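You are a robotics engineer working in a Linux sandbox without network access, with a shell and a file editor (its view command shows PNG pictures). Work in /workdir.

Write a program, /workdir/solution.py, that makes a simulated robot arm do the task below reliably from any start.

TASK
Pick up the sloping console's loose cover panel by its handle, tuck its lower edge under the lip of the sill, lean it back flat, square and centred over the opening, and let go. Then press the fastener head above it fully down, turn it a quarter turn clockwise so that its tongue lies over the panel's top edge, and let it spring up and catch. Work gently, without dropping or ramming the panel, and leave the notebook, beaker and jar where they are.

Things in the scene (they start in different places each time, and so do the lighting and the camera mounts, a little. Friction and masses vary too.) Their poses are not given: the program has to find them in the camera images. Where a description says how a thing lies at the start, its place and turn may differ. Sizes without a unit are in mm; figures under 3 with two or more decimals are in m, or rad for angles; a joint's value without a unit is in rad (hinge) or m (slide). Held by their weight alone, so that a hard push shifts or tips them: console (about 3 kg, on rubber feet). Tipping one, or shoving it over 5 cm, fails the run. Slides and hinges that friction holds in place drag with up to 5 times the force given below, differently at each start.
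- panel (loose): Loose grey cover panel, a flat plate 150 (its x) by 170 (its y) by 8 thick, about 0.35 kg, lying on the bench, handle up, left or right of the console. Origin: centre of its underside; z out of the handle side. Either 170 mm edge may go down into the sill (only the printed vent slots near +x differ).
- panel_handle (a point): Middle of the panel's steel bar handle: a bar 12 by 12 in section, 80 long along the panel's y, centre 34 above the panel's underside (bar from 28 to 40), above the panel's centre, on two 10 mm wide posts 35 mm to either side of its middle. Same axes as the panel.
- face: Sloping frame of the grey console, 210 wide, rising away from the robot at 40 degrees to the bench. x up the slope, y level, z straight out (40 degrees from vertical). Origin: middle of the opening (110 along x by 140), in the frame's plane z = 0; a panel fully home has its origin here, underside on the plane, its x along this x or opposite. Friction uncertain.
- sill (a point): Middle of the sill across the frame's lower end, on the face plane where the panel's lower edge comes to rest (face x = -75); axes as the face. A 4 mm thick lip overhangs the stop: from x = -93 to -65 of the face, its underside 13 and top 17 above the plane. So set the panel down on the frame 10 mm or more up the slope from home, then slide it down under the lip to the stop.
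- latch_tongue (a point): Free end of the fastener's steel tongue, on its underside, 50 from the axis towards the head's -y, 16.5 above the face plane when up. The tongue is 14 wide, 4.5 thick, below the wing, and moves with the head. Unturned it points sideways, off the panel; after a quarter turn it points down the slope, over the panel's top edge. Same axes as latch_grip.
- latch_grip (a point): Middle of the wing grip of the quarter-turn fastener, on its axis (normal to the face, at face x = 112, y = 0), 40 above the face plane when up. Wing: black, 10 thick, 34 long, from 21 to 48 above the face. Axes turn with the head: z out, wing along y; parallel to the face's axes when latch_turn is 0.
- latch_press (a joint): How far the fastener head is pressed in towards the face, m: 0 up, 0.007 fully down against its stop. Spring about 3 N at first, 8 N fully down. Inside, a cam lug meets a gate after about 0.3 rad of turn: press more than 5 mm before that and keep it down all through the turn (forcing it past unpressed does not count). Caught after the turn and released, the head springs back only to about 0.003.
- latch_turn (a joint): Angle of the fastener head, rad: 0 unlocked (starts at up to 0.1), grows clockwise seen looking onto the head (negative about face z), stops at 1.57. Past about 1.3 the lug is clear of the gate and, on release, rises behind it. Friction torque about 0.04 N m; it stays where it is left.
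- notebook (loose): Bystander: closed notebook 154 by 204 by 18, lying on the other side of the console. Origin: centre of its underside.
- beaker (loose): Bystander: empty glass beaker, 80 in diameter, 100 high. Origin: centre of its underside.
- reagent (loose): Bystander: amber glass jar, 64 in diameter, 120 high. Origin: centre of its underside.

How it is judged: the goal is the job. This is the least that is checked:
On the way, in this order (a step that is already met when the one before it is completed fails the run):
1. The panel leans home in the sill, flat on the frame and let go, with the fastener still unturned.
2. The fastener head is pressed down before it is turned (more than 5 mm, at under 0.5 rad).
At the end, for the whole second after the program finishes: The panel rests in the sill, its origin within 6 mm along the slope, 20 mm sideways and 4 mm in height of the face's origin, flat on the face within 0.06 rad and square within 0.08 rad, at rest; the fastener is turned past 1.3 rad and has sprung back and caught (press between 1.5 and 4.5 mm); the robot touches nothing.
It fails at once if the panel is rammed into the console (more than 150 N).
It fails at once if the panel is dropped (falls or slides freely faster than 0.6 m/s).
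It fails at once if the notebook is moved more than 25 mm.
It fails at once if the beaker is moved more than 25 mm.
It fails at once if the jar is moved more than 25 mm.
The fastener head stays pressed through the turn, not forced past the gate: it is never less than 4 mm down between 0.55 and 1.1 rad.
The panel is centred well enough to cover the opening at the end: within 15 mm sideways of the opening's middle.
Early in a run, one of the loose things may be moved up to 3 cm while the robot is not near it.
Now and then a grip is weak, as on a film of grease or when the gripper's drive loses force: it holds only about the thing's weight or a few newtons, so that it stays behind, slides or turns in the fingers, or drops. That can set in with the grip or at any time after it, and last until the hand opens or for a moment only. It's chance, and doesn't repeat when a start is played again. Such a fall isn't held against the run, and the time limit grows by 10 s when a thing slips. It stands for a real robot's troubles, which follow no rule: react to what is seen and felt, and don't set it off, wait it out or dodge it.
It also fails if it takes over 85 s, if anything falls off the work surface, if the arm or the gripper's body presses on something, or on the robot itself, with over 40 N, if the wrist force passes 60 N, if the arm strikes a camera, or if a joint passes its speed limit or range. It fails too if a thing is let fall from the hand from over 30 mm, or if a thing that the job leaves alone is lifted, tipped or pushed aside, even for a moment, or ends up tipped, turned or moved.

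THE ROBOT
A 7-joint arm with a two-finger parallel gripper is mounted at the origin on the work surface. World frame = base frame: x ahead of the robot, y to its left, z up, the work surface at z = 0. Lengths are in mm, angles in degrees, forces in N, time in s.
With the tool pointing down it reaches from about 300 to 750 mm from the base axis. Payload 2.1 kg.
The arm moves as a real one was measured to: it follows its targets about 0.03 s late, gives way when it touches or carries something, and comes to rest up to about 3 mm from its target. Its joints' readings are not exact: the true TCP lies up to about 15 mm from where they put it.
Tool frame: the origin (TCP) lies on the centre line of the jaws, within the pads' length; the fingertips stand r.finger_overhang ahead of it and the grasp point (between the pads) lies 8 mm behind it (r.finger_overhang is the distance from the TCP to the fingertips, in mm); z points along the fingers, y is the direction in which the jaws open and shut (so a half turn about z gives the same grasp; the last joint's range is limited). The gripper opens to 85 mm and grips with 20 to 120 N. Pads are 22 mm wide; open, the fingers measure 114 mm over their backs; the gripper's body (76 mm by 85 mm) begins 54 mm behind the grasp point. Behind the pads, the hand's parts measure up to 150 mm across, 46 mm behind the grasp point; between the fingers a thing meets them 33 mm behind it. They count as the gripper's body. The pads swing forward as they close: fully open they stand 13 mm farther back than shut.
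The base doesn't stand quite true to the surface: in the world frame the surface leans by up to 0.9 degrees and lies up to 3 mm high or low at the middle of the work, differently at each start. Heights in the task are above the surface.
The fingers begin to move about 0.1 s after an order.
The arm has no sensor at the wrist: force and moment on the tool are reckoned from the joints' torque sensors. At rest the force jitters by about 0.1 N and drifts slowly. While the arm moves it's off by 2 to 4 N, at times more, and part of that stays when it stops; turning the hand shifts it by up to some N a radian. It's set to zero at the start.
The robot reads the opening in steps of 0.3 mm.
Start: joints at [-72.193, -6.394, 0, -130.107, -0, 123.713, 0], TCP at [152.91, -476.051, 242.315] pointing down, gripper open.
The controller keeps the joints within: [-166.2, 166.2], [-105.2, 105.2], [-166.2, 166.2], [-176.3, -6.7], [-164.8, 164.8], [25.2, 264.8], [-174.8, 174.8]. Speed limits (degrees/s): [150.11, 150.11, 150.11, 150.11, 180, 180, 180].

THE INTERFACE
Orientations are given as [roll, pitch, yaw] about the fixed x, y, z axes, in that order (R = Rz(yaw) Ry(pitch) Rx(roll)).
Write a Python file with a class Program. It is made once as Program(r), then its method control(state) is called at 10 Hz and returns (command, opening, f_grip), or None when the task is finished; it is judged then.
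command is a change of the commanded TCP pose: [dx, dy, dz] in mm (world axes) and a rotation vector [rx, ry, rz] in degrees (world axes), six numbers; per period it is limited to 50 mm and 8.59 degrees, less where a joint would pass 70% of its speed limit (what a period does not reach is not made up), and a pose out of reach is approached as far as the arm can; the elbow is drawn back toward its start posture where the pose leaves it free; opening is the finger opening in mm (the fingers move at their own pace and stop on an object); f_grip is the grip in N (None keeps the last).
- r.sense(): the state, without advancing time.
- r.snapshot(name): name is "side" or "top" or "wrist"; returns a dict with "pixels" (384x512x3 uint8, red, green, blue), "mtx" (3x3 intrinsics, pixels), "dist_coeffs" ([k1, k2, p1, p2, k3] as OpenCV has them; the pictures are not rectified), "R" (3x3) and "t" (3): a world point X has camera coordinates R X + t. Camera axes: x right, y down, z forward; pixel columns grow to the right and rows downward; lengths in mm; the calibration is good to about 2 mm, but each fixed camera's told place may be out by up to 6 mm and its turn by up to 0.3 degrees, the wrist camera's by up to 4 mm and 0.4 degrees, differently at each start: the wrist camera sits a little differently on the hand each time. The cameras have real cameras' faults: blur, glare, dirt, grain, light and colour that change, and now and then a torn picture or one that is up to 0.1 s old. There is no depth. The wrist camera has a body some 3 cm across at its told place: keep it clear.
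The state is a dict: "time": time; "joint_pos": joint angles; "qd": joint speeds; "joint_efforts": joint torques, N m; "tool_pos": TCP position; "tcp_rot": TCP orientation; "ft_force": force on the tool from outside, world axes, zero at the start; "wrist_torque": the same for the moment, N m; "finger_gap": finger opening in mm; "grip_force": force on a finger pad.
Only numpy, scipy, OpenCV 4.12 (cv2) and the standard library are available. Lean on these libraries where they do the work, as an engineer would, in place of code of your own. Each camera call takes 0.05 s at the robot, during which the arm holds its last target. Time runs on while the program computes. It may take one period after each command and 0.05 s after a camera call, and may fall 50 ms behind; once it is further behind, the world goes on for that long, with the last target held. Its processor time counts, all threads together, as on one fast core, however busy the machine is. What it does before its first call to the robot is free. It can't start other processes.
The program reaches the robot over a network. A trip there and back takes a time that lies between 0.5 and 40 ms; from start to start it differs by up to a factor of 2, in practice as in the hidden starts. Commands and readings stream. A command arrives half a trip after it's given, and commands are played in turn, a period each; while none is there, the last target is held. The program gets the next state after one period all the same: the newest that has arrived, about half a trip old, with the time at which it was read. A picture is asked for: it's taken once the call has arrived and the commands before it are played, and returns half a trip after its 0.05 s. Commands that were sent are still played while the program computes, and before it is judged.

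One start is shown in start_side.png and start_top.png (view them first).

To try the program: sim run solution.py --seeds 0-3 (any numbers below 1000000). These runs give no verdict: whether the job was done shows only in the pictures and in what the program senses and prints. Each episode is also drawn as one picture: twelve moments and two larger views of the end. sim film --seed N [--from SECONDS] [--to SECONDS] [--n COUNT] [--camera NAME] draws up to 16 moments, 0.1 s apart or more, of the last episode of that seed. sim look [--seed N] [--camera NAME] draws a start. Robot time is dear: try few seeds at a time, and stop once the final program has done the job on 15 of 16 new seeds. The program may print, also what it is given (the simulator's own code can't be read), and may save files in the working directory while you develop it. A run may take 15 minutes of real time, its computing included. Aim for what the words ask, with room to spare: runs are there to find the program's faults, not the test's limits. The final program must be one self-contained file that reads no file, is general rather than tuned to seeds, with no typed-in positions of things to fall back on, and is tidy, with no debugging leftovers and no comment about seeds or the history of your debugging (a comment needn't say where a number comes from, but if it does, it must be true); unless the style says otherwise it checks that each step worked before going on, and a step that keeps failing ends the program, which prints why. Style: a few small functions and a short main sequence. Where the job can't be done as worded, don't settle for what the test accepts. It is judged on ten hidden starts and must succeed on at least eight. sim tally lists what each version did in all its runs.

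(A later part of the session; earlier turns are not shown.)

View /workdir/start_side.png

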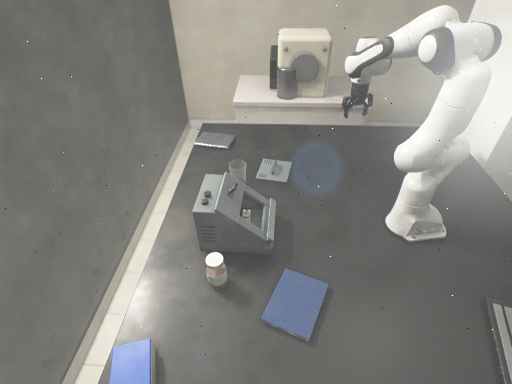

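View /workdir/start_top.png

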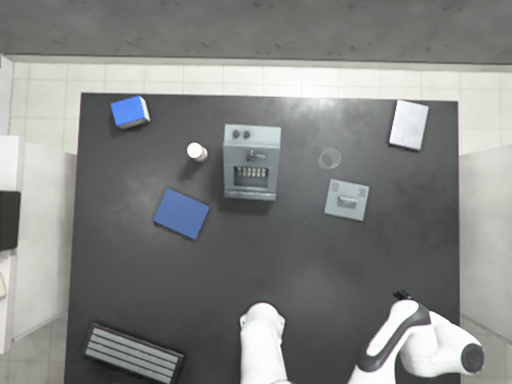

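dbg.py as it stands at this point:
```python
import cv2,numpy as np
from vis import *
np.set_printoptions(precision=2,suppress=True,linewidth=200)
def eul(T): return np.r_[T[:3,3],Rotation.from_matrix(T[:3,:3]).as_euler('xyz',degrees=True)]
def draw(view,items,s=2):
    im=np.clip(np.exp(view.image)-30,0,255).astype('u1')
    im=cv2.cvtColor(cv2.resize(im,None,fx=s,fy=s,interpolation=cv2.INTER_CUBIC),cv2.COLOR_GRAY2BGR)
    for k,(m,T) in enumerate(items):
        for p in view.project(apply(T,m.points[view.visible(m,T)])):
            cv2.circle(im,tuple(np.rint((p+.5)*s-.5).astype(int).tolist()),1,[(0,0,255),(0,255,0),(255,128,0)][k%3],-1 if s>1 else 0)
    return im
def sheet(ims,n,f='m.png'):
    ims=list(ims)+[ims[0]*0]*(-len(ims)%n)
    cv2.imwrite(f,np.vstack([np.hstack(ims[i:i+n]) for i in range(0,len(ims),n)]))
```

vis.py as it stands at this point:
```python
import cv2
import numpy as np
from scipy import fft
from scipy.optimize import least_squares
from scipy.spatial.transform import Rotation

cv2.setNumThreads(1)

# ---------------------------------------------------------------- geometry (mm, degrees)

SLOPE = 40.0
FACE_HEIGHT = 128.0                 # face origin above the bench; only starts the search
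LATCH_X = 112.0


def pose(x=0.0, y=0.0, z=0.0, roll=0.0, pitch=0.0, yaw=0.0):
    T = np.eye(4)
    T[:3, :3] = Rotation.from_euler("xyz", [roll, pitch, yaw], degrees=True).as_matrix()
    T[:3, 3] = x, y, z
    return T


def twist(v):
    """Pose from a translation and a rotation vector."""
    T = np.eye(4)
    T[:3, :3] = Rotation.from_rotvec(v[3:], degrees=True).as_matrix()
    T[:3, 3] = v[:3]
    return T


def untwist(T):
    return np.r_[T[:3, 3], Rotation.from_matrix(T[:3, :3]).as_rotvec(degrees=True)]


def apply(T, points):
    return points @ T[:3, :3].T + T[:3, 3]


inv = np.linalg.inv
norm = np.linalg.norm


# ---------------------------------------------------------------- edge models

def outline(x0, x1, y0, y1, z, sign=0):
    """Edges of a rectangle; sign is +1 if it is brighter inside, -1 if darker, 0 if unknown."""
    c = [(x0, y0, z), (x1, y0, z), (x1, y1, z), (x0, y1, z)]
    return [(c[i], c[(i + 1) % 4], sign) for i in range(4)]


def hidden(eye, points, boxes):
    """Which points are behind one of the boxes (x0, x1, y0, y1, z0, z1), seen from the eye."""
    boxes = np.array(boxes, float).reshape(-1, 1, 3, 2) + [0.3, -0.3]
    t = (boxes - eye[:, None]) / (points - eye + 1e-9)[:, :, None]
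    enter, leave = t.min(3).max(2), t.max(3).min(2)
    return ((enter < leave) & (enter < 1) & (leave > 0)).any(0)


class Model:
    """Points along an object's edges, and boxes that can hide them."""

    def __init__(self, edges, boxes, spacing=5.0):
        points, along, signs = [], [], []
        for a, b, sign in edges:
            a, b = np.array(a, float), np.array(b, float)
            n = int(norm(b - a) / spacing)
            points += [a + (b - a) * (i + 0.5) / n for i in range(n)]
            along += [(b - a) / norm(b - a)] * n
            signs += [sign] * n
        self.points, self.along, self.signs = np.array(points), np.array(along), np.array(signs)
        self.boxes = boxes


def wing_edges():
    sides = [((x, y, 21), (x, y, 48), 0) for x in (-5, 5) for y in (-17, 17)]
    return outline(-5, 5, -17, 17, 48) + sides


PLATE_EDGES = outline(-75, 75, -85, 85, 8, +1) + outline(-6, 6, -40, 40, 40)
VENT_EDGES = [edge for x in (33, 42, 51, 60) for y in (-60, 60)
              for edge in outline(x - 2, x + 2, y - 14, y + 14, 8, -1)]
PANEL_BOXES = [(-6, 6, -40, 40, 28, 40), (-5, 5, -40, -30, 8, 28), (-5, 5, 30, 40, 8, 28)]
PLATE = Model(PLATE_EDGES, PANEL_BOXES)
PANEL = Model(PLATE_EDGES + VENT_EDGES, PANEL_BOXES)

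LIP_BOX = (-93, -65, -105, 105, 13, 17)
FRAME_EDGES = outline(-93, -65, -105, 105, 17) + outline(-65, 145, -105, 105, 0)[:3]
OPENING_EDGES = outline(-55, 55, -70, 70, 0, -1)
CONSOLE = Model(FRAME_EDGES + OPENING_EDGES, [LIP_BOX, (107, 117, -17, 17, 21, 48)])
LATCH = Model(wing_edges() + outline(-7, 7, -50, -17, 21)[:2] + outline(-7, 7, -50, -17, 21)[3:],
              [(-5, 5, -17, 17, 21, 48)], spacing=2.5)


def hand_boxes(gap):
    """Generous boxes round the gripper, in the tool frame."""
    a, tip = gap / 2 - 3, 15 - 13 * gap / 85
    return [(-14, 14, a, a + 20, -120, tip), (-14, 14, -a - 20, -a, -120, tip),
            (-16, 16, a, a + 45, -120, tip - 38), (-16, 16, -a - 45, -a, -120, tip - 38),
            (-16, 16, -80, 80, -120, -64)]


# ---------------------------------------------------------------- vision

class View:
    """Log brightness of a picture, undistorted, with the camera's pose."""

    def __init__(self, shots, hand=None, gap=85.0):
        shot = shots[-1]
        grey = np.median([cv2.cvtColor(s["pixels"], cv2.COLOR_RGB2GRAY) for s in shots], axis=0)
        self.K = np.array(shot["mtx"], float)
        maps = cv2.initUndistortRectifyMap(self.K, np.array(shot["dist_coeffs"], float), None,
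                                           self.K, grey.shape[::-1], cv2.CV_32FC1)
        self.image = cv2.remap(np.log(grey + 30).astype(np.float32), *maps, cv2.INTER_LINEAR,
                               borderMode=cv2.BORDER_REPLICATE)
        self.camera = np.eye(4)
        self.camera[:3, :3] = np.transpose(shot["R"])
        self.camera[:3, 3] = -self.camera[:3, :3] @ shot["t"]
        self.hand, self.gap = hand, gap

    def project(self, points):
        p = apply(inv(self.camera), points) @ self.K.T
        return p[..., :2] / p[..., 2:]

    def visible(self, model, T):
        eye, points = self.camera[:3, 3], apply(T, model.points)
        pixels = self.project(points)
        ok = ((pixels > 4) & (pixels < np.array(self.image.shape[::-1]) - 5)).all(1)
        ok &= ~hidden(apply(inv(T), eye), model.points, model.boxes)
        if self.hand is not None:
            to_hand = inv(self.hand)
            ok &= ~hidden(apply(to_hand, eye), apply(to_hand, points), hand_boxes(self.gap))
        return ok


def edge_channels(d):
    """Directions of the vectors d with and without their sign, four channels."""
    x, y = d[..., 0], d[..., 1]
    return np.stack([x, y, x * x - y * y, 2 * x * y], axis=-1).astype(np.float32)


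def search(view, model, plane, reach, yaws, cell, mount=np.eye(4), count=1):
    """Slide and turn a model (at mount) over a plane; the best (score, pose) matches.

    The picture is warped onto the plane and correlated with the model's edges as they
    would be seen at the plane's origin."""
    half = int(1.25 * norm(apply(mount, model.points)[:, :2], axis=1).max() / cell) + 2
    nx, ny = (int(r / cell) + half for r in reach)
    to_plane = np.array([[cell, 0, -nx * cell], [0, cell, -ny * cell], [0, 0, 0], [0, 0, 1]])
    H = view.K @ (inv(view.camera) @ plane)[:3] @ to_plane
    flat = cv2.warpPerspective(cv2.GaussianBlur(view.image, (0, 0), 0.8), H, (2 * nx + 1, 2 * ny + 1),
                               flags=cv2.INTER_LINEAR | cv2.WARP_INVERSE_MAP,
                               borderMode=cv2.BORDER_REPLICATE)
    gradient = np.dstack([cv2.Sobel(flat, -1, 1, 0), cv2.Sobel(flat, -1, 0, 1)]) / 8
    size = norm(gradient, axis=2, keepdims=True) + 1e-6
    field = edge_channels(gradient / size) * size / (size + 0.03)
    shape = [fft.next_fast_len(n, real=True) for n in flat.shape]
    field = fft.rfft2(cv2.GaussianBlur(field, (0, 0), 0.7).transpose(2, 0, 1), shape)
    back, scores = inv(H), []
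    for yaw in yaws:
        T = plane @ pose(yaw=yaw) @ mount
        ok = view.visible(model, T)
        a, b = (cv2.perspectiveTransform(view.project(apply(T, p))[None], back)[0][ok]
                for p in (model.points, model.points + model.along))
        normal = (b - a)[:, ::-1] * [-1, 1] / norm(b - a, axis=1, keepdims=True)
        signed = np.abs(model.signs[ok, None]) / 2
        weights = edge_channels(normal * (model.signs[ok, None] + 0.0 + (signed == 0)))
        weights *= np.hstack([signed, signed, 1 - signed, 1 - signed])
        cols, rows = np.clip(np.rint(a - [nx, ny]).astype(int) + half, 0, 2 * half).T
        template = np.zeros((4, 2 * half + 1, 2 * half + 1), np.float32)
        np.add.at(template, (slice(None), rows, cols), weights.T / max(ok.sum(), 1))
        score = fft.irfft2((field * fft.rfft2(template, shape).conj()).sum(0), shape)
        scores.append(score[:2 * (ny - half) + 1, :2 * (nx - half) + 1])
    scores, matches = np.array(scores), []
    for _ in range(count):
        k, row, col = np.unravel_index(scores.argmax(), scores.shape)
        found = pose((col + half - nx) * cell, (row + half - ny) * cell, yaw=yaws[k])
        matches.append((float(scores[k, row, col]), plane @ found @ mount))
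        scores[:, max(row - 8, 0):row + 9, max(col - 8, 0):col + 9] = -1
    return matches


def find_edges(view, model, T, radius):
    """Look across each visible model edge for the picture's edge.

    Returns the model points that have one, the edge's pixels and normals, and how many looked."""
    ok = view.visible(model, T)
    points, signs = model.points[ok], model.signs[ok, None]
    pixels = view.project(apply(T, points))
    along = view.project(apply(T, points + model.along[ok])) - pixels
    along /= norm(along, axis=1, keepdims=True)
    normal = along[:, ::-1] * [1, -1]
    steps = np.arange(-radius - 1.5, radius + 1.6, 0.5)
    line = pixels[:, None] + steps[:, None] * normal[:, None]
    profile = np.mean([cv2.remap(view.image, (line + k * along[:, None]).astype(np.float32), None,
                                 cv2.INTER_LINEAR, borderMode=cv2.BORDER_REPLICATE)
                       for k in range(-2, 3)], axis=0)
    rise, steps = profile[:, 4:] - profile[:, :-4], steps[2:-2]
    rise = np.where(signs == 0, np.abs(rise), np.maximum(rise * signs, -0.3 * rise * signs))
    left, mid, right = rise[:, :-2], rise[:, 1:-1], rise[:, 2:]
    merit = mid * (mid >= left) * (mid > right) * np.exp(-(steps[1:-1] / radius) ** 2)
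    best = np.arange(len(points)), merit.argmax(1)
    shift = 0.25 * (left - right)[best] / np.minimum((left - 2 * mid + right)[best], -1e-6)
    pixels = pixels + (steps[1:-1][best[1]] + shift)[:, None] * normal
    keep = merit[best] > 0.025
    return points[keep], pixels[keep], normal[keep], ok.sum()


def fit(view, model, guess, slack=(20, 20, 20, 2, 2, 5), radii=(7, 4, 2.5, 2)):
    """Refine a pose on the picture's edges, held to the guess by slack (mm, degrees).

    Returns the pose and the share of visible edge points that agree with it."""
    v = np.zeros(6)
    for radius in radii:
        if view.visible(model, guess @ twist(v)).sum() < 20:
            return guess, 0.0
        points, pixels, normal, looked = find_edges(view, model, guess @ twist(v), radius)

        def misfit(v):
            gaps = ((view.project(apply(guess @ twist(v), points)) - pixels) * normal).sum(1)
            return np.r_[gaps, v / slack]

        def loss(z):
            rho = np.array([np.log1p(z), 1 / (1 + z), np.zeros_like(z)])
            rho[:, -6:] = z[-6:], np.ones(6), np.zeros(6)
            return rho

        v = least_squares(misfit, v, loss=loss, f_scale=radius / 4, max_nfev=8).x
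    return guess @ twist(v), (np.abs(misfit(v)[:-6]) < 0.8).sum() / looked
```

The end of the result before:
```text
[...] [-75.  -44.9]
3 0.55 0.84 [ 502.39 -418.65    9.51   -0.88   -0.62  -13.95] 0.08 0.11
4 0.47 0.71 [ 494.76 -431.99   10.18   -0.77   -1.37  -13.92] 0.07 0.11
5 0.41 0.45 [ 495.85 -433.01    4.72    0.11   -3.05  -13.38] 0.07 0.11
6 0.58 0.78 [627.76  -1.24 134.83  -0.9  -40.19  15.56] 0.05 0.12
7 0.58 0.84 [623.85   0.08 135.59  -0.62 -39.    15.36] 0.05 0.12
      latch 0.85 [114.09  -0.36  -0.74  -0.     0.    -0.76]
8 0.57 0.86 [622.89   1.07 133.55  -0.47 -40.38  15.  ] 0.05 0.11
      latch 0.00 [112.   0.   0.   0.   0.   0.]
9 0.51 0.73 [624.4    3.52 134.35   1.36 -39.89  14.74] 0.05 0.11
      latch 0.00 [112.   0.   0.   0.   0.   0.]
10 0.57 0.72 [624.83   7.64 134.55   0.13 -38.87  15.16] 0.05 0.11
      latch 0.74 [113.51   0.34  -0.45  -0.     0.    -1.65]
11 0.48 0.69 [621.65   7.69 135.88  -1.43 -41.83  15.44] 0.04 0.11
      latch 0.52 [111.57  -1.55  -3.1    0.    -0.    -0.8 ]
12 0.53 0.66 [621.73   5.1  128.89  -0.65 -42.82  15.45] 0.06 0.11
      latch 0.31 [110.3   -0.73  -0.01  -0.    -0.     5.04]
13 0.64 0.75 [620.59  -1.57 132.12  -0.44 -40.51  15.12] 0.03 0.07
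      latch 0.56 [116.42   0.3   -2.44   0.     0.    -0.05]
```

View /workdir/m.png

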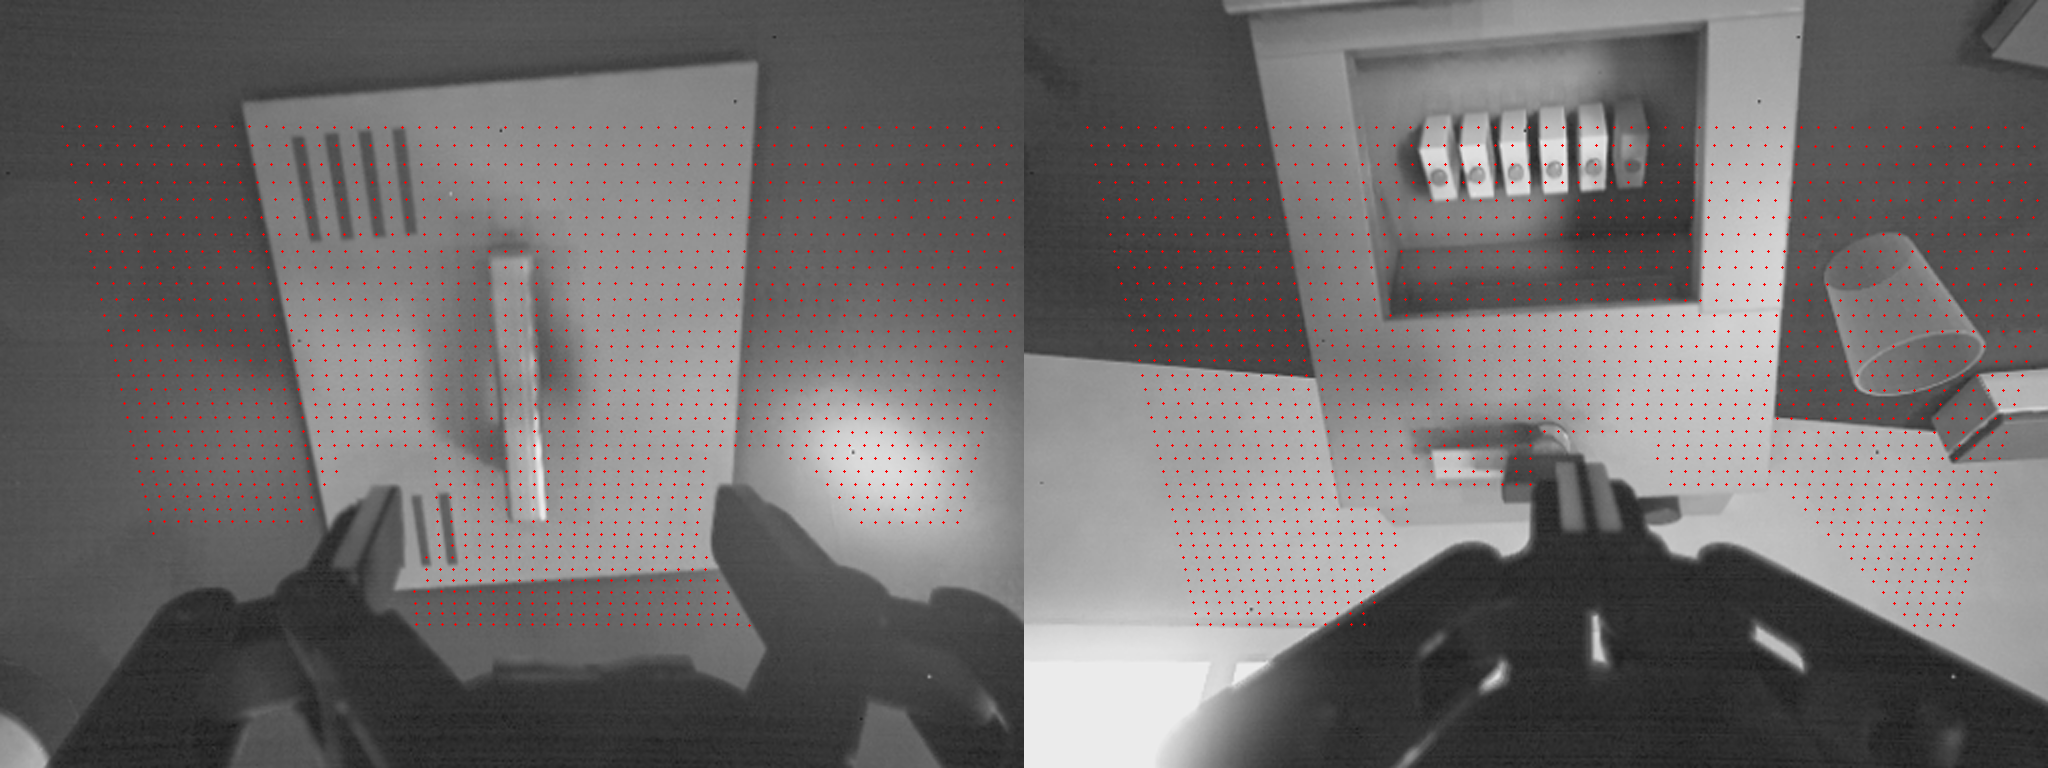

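```bash
cd /workdir; sed -i 's/for x in (33, 42, 51, 60)/for x in (30, 40, 50, 60)/; s/y - 14, y + 14, 8, -1/y - 15, y + 15, 8, -1/; s/FACE_HEIGHT = 128.0/FACE_HEIGHT = 130.0/' vis.py
cat > kin.py <<'E'
from dbg import *
DH=[(0,333,0),(0,0,-90),(0,316,90),(82.5,0,90),(-82.5,384,-90),(0,0,90),(88,0,90)]
def fk(q,tool=np.eye(4)):
    T=np.eye(4);ax=[]
    for (a,d,al),th in zip(DH,np.radians(q)):
        ca,sa,c,s=np.cos(np.radians(al)),np.sin(np.radians(al)),np.cos(th),np.sin(th)
        T=T@np.array([[c,-s,0,a],[s*ca,c*ca,-sa,-sa*d],[s*sa,c*sa,ca,ca*d],[0,0,0,1]]);ax.append(T)
    T=T@tool
    J=np.array([np.r_[np.cross(A[:3,2],T[:3,3]-A[:3,3])/1000,A[:3,2]] for A in ax]).T
    return T,J
Q0=np.array([-72.193,-6.394,0,-130.107,0,123.713,0])
TOOL=inv(fk(Q0)[0])@pose(152.91,-476.051,242.315,180,0,-72.193)
LIM=np.array([150,150,150,150,180,180,180])*.07
def ik(q,T,k,w,it=4):
    q1=q.copy()
    for i in range(it):
        A,J=fk(q1,TOOL);e=np.r_[(T[:3,3]-A[:3,3])/1000,Rotation.from_matrix(T[:3,:3]@A[:3,:3].T).as_rotvec()]
        P=J.T@inv(J@J.T+1e-5*np.eye(6));q1=q1+np.degrees(P@e)
        if i==0:q1+=(np.eye(7)-np.linalg.pinv(J)@J)@(k*w*(Q0-q1))
    return q1
if __name__=='__main__':
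    import pickle
    print(TOOL)
    o,log=pickle.load(open('d/p1.pkl','rb'))
    for w in ([1,1,1,1,1,1,1],[0,0,1,0,0,0,0],[0,1,1,1,1,1,0]):
      for k in (.02,.05,.1,.2):
        q=Q0.copy();E=[]
        for i in range(2,len(log)):
            T=pose(*log[i][0]['tool_pos'],*log[i][0]['tcp_rot']);q=ik(q,T,k,np.array(w));E.append(q-log[i][0]['joint_pos'])
        print(w,k,np.sqrt(np.mean(np.square(E),0)))
E
python3 kin.py
```

```text
[[  1.   -0.    0.   -0. ]
 [  0.    1.    0.   -0. ]
 [  0.   -0.    1.  269.4]
 [  0.    0.    0.    1. ]]
[1, 1, 1, 1, 1, 1, 1] 0.02 [51.35  3.78 55.03  5.02 39.47  6.44 31.27]
[1, 1, 1, 1, 1, 1, 1] 0.05 [53.11  3.7  56.84  5.04 39.72  6.61 31.4 ]
[1, 1, 1, 1, 1, 1, 1] 0.1 [54.1   3.63 57.82  5.04 39.81  6.76 31.4 ]
[1, 1, 1, 1, 1, 1, 1] 0.2 [54.67  3.58 58.33  5.02 39.67  6.77 31.28]
[0, 0, 1, 0, 0, 0, 0] 0.02 [27.55  3.79 31.3   4.6  35.9   4.54 29.05]
[0, 0, 1, 0, 0, 0, 0] 0.05 [18.48  3.28 21.85  4.27 33.51  3.44 27.43]
[0, 0, 1, 0, 0, 0, 0] 0.1 [11.87  1.15 12.63  1.41 16.83  0.73 13.67]
[0, 0, 1, 0, 0, 0, 0] 0.2 [27.07  3.37 30.67  4.37 34.98  3.93 28.4 ]
[0, 1, 1, 1, 1, 1, 0] 0.02 [18.55  3.52 22.28  4.4  34.23  3.91 27.91]
[0, 1, 1, 1, 1, 1, 0] 0.05 [1.85 0.1  1.93 0.14 1.64 0.1  1.31]
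[0, 1, 1, 1, 1, 1, 0] 0.1 [4.47 0.4  4.68 0.42 4.85 0.26 3.92]
[0, 1, 1, 1, 1, 1, 0] 0.2 [10.74  0.81 11.2   0.7   8.69  0.57  6.92]
```

```bash
cd /workdir; cat > plan.py <<'E'
from kin import *
import itertools,sys
W=np.array([0,1,1,1,1,1,0]);TAU=float(sys.argv[1]);HY=float(sys.argv[2])
def hand(x,y,z,yaw=HY): return pose(x,y,z,180,0,yaw)
def go(q,T,v,w,rec):
    A=fk(q,TOOL)[0];dp=T[:3,3]-A[:3,3];rv=Rotation.from_matrix(T[:3,:3]@A[:3,:3].T).as_rotvec()
    n=int(max(norm(dp)/v,np.degrees(norm(rv))/w)*10)+1;m=0;qs=[]
    for i in range(1,n+4):
        u=min(i/n,1);B=np.eye(4);B[:3,:3]=Rotation.from_rotvec(rv*u).as_matrix()@A[:3,:3];B[:3,3]=A[:3,3]+dp*u
        q1=ik(q,B,.055,W,2);m=max(m,np.abs((q1-q)/LIM).max());q=q1;qs.append(q)
    rec.append((m,np.array(qs)));return q
for x,y,yaw in itertools.product((545,640),(-80,0,70),(-16,0,16)):
    C=pose(x,y,130,yaw=yaw);F=C@pose(pitch=-40);q=Q0.copy();rec=[]
    edge=lambda x,z,t:F@pose(x,0,z,pitch=-t)@pose(75)@hand(0,0,26)
    side=-1 if (x+y+yaw)%32<16 else 1
    P=pose(490,side*340,0)
    for T,v,w in [(pose(x-150,y*0-150,330,180,-10,HY/5),300,70),(F@hand(30,0,130),200,60),(P@pose(0,-side*150)@hand(0,0,290),300,60),(P@hand(0,0,100),300,60),(C@hand(-220,side*300,-50),300,60),(C@hand(-220,0,-50),300,60),(C@hand(-150,0,80)@pose(roll=0),200,60),(edge(-53,40,TAU),150,40),(edge(-53,0,TAU),30,40),(edge(-75,0,TAU),20,40),(edge(-75,0,0),20,10),(F@hand(0,0,80),80,40),(F@hand(112,0,115),100,40),(F@hand(112,0,30),50,40),(F@hand(112,0,30,HY-45),100,30),(F@hand(112,0,30,HY-90),100,30)]:
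        q=go(q,T,v,w,rec)
    Q=np.vstack([r[1] for r in rec])
    print(x,y,yaw,np.array([r[0] for r in rec]).round(1),'q4',Q[:,3].min().round(),'q1',np.array([rec[i][1][-1,0] for i in (1,7,8,9,10,12,13,15)]).round(),'max',np.abs(Q).max(0)[[0,2,4,6]].round())
E
python3 plan.py 12 90; echo;  python3 plan.py 6 90
```

```text
545 -80 -16 [0.3 0.6 1.1 0.3 0.5 0.3 0.3 1.7 0.5 0.1 0.2 0.7 0.5 0.4 0.2 0.2] q4 -169.0 q1 [ -24.  -80. -113. -112. -110.  -19.  -37.  -17.] max [113. 106.  64. 129.]
545 -80 0 [0.3 0.7 1.2 0.3 0.6 0.3 0.3 1.6 0.3 0.1 0.2 0.7 0.5 0.4 0.2 0.2] q4 -170.0 q1 [ 8. 66. 95. 94. 93.  5. 24.  7.] max [ 95. 106.  65. 154.]
545 -80 16 [0.3 0.7 1.  0.3 0.5 0.6 0.3 1.3 0.1 0.1 0.2 0.2 0.3 0.1 0.2 0.2] q4 -163.0 q1 [22. 24.  8. -0. -1. -7. -1. -3.] max [ 71.  41. 120. 233.]
545 0 -16 [0.3 0.6 0.8 0.3 0.5 0.5 0.3 1.7 0.1 0.  0.1 0.5 0.3 0.6 0.2 0.2] q4 -167.0 q1 [-27. -76. -91. -91. -91. -30. -67. -26.] max [91. 99. 72. 76.]
545 0 0 [0.3 0.4 0.9 0.3 0.6 0.3 0.3 0.6 0.1 0.  0.2 0.2 0.2 0.1 0.2 0.2] q4 -170.0 q1 [-0.  7.  4.  2.  2. -0. -1. 12.] max [ 71.  15.  13. 134.]
545 0 16 [0.3 0.7 1.6 0.3 0.6 0.3 0.3 1.4 0.1 0.  0.1 0.5 0.3 0.6 0.2 0.2] q4 -173.0 q1 [25. 74. 91. 91. 91. 30. 68. 29.] max [ 91.  99.  72. 168.]
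545 70 -16 [0.3 0.6 0.8 0.3 0.5 0.5 0.3 1.7 0.2 0.1 0.2 0.2 0.3 0.1 0.2 0.2] q4 -164.0 q1 [-27. -36. -16.  -5.  -3.   5.  -2.   2.] max [ 71.  57. 122.  83.]
545 70 0 [0.3 0.4 1.  0.3 0.6 0.3 0.3 1.5 0.4 0.1 0.2 0.3 1.7 0.9 0.2 0.2] q4 -170.0 q1 [ -8. -56. -21.  -5.   7. -35. -97. -96.] max [ 97. 106.  73. 139.]
545 70 16 [0.3 0.7 1.4 0.3 0.5 0.3 0.3 1.5 0.3 0.1 0.2 0.7 0.4 0.4 0.2 0.2] q4 -170.0 q1 [ 24.  82. 110. 109. 107.  22.  41.  24.] max [110. 105.  66. 155.]
640 -80 -16 [0.3 1.3 2.  0.3 0.6 0.3 0.3 2.2 0.1 0.  0.4 0.2 0.5 0.1 0.2 0.2] q4 -153.0 q1 [-43. -26. -29. -33. -29. -21.  -9.  15.] max [ 71.  33. 147. 128.]
640 -80 0 [0.3 1.5 2.1 0.3 0.5 0.3 0.3 2.5 0.1 0.  0.4 0.2 0.6 0.1 0.2 0.2] q4 -153.0 q1 [11. 15. 19. 23. 18.  9. -5. -3.] max [ 71.  29. 150. 240.]
640 -80 16 [0.3 1.  1.4 0.3 0.5 0.6 0.2 1.  0.  0.  0.3 0.1 0.2 0.1 0.2 0.2] q4 -147.0 q1 [  1.  -9.  -7.  -7.  -5.  -6. -10. -10.] max [ 71.  14. 118. 227.]
640 0 -16 [0.3 1.3 1.6 0.3 0.4 0.5 0.2 1.4 0.1 0.  0.3 0.2 0.3 0.1 0.2 0.2] q4 -150.0 q1 [-43.  -8.  -9. -10. -11.  -6.  -0.  21.] max [ 71.  42. 132.  71.]
640 0 0 [0.3 0.5 0.8 0.3 0.6 0.3 0.3 0.5 0.1 0.  0.1 0.2 0.1 0.1 0.2 0.2] q4 -153.0 q1 [-4.  3.  2.  1.  0. -0. -0. 11.] max [ 71.  14.  21. 129.]
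640 0 16 [0.3 1.1 2.2 0.3 0.6 0.3 0.2 1.4 0.1 0.  0.3 0.2 0.3 0.1 0.2 0.2] q4 -157.0 q1 [14. 12. 11. 12. 11.  7.  0. -1.] max [ 71.  17. 132. 233.]
640 70 -16 [0.3 1.  1.6 0.3 0.6 0.6 0.2 1.  0.  0.  0.3 0.1 0.3 0.1 0.2 0.2] q4 -147.0 q1 [-36.   4.   4.   4.   2.   4.   8.  24.] max [ 71.  45. 120.  71.]
640 70 0 [0.3 0.8 2.3 0.3 0.5 0.3 0.3 2.7 0.1 0.  0.4 0.2 0.6 0.1 0.2 0.2] q4 -153.0 q1 [-28. -19. -23. -27. -21. -12.   3.  26.] max [ 71.  33. 152. 130.]
640 70 16 [0.3 1.3 2.4 0.3 0.5 0.3 0.3 2.  0.1 0.  0.4 0.2 0.5 0.1 0.2 0.2] q4 -154.0 q1 [22. 23. 26. 29. 26. 19.  7.  8.] max [ 71.  22. 145. 238.]

545 -80 -16 [0.3 0.6 1.1 0.3 0.5 0.3 0.3 1.6 0.4 0.1 0.2 0.7 0.5 0.4 0.2 0.2] q4 -169.0 q1 [ -24.  -71. -111. -111. -110.  -20.  -39.  -18.] max [112. 105.  64. 129.]
545 -80 0 [0.3 0.7 1.2 0.3 0.6 0.3 0.3 1.6 0.3 0.1 0.2 0.7 0.4 0.4 0.2 0.2] q4 -170.0 q1 [ 8. 57. 93. 93. 93.  6. 25.  8.] max [ 94. 103.  65. 155.]
545 -80 16 [0.3 0.7 1.  0.3 0.5 0.6 0.3 1.3 0.1 0.1 0.2 0.2 0.3 0.1 0.2 0.2] q4 -163.0 q1 [22. 19.  8.  1.  0. -6. -0. -3.] max [ 71.  36. 112. 222.]
545 0 -16 [0.3 0.6 0.8 0.3 0.5 0.5 0.3 2.1 0.2 0.  0.1 0.5 0.3 0.5 0.2 0.2] q4 -167.0 q1 [-27. -75. -91. -91. -91. -30. -67. -26.] max [91. 95. 72. 76.]
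545 0 0 [0.3 0.4 0.9 0.3 0.6 0.3 0.3 0.6 0.1 0.  0.2 0.2 0.2 0.1 0.2 0.2] q4 -170.0 q1 [-0.  7.  4.  3.  2. -1. -1. 12.] max [ 71.  15.  13. 134.]
545 0 16 [0.3 0.7 1.6 0.3 0.6 0.3 0.3 1.6 0.1 0.  0.1 0.5 0.3 0.7 0.3 0.2] q4 -173.0 q1 [25. 71. 91. 91. 91. 31. 71. 30.] max [ 91.  95.  73. 168.]
545 70 -16 [0.3 0.6 0.8 0.3 0.5 0.5 0.3 1.4 0.1 0.1 0.2 0.2 0.3 0.1 0.2 0.2] q4 -164.0 q1 [-27. -29. -14.  -5.  -4.   4.  -2.   2.] max [ 71.  43. 114.  83.]
545 70 0 [0.3 0.4 1.  0.3 0.6 0.3 0.3 1.5 0.6 0.1 0.2 0.8 0.5 0.4 0.2 0.2] q4 -170.0 q1 [ -8. -52. -96. -95. -95.  -3. -22.  -2.] max [ 97. 106.  63. 130.]
545 70 16 [0.3 0.7 1.4 0.3 0.5 0.3 0.3 1.6 0.3 0.1 0.2 0.7 0.4 0.4 0.2 0.2] q4 -170.0 q1 [ 24.  73. 108. 108. 108.  23.  43.  25.] max [109. 102.  66. 155.]
640 -80 -16 [0.3 1.3 2.  0.3 0.6 0.3 0.3 2.1 0.1 0.1 0.4 0.2 0.5 0.1 0.2 0.2] q4 -153.0 q1 [-43. -18. -27. -35. -31. -22.  -9.  15.] max [ 71.  33. 131. 128.]
640 -80 0 [0.3 1.5 2.1 0.3 0.5 0.3 0.3 2.4 0.1 0.1 0.4 0.2 0.6 0.1 0.2 0.2] q4 -153.0 q1 [11.  4. 17. 26. 21. 11. -4. -3.] max [ 71.  29. 134. 221.]
640 -80 16 [0.3 1.  1.4 0.3 0.5 0.6 0.2 1.  0.  0.  0.3 0.1 0.2 0.1 0.2 0.2] q4 -147.0 q1 [  1. -11.  -8.  -7.  -6.  -7. -10. -10.] max [ 71.  14. 106. 214.]
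640 0 -16 [0.3 1.3 1.6 0.3 0.4 0.5 0.2 1.4 0.1 0.  0.3 0.2 0.3 0.1 0.2 0.2] q4 -150.0 q1 [-43.  -5.  -8. -11. -11.  -6.   0.  21.] max [ 71.  42. 119.  71.]
640 0 0 [0.3 0.5 0.8 0.3 0.6 0.3 0.3 0.5 0.1 0.  0.1 0.2 0.1 0.1 0.2 0.2] q4 -153.0 q1 [-4. -3. -2. -1. -1.  1.  0. 11.] max [ 71.  14.  21. 129.]
640 0 16 [0.3 1.1 2.2 0.3 0.6 0.3 0.2 1.4 0.1 0.  0.3 0.2 0.3 0.1 0.2 0.2] q4 -157.0 q1 [14.  8. 10. 12. 11.  7.  0. -1.] max [ 71.  17. 119. 218.]
640 70 -16 [0.3 1.  1.6 0.3 0.6 0.6 0.2 1.1 0.  0.  0.3 0.1 0.3 0.1 0.2 0.2] q4 -147.0 q1 [-36.   6.   5.   4.   3.   5.   8.  24.] max [ 71.  45. 108.  71.]
640 70 0 [0.3 0.8 2.3 0.3 0.5 0.3 0.3 2.6 0.1 0.1 0.4 0.2 0.6 0.1 0.2 0.2] q4 -153.0 q1 [-28.  -6. -20. -30. -24. -14.   2.  25.] max [ 71.  33. 135. 130.]
640 70 16 [0.3 1.3 2.4 0.3 0.5 0.3 0.3 2.  0.1 0.1 0.4 0.2 0.5 0.1 0.2 0.2] q4 -154.0 q1 [22. 16. 25. 31. 28. 20.  8.  8.] max [ 71.  21. 130. 221.]
```

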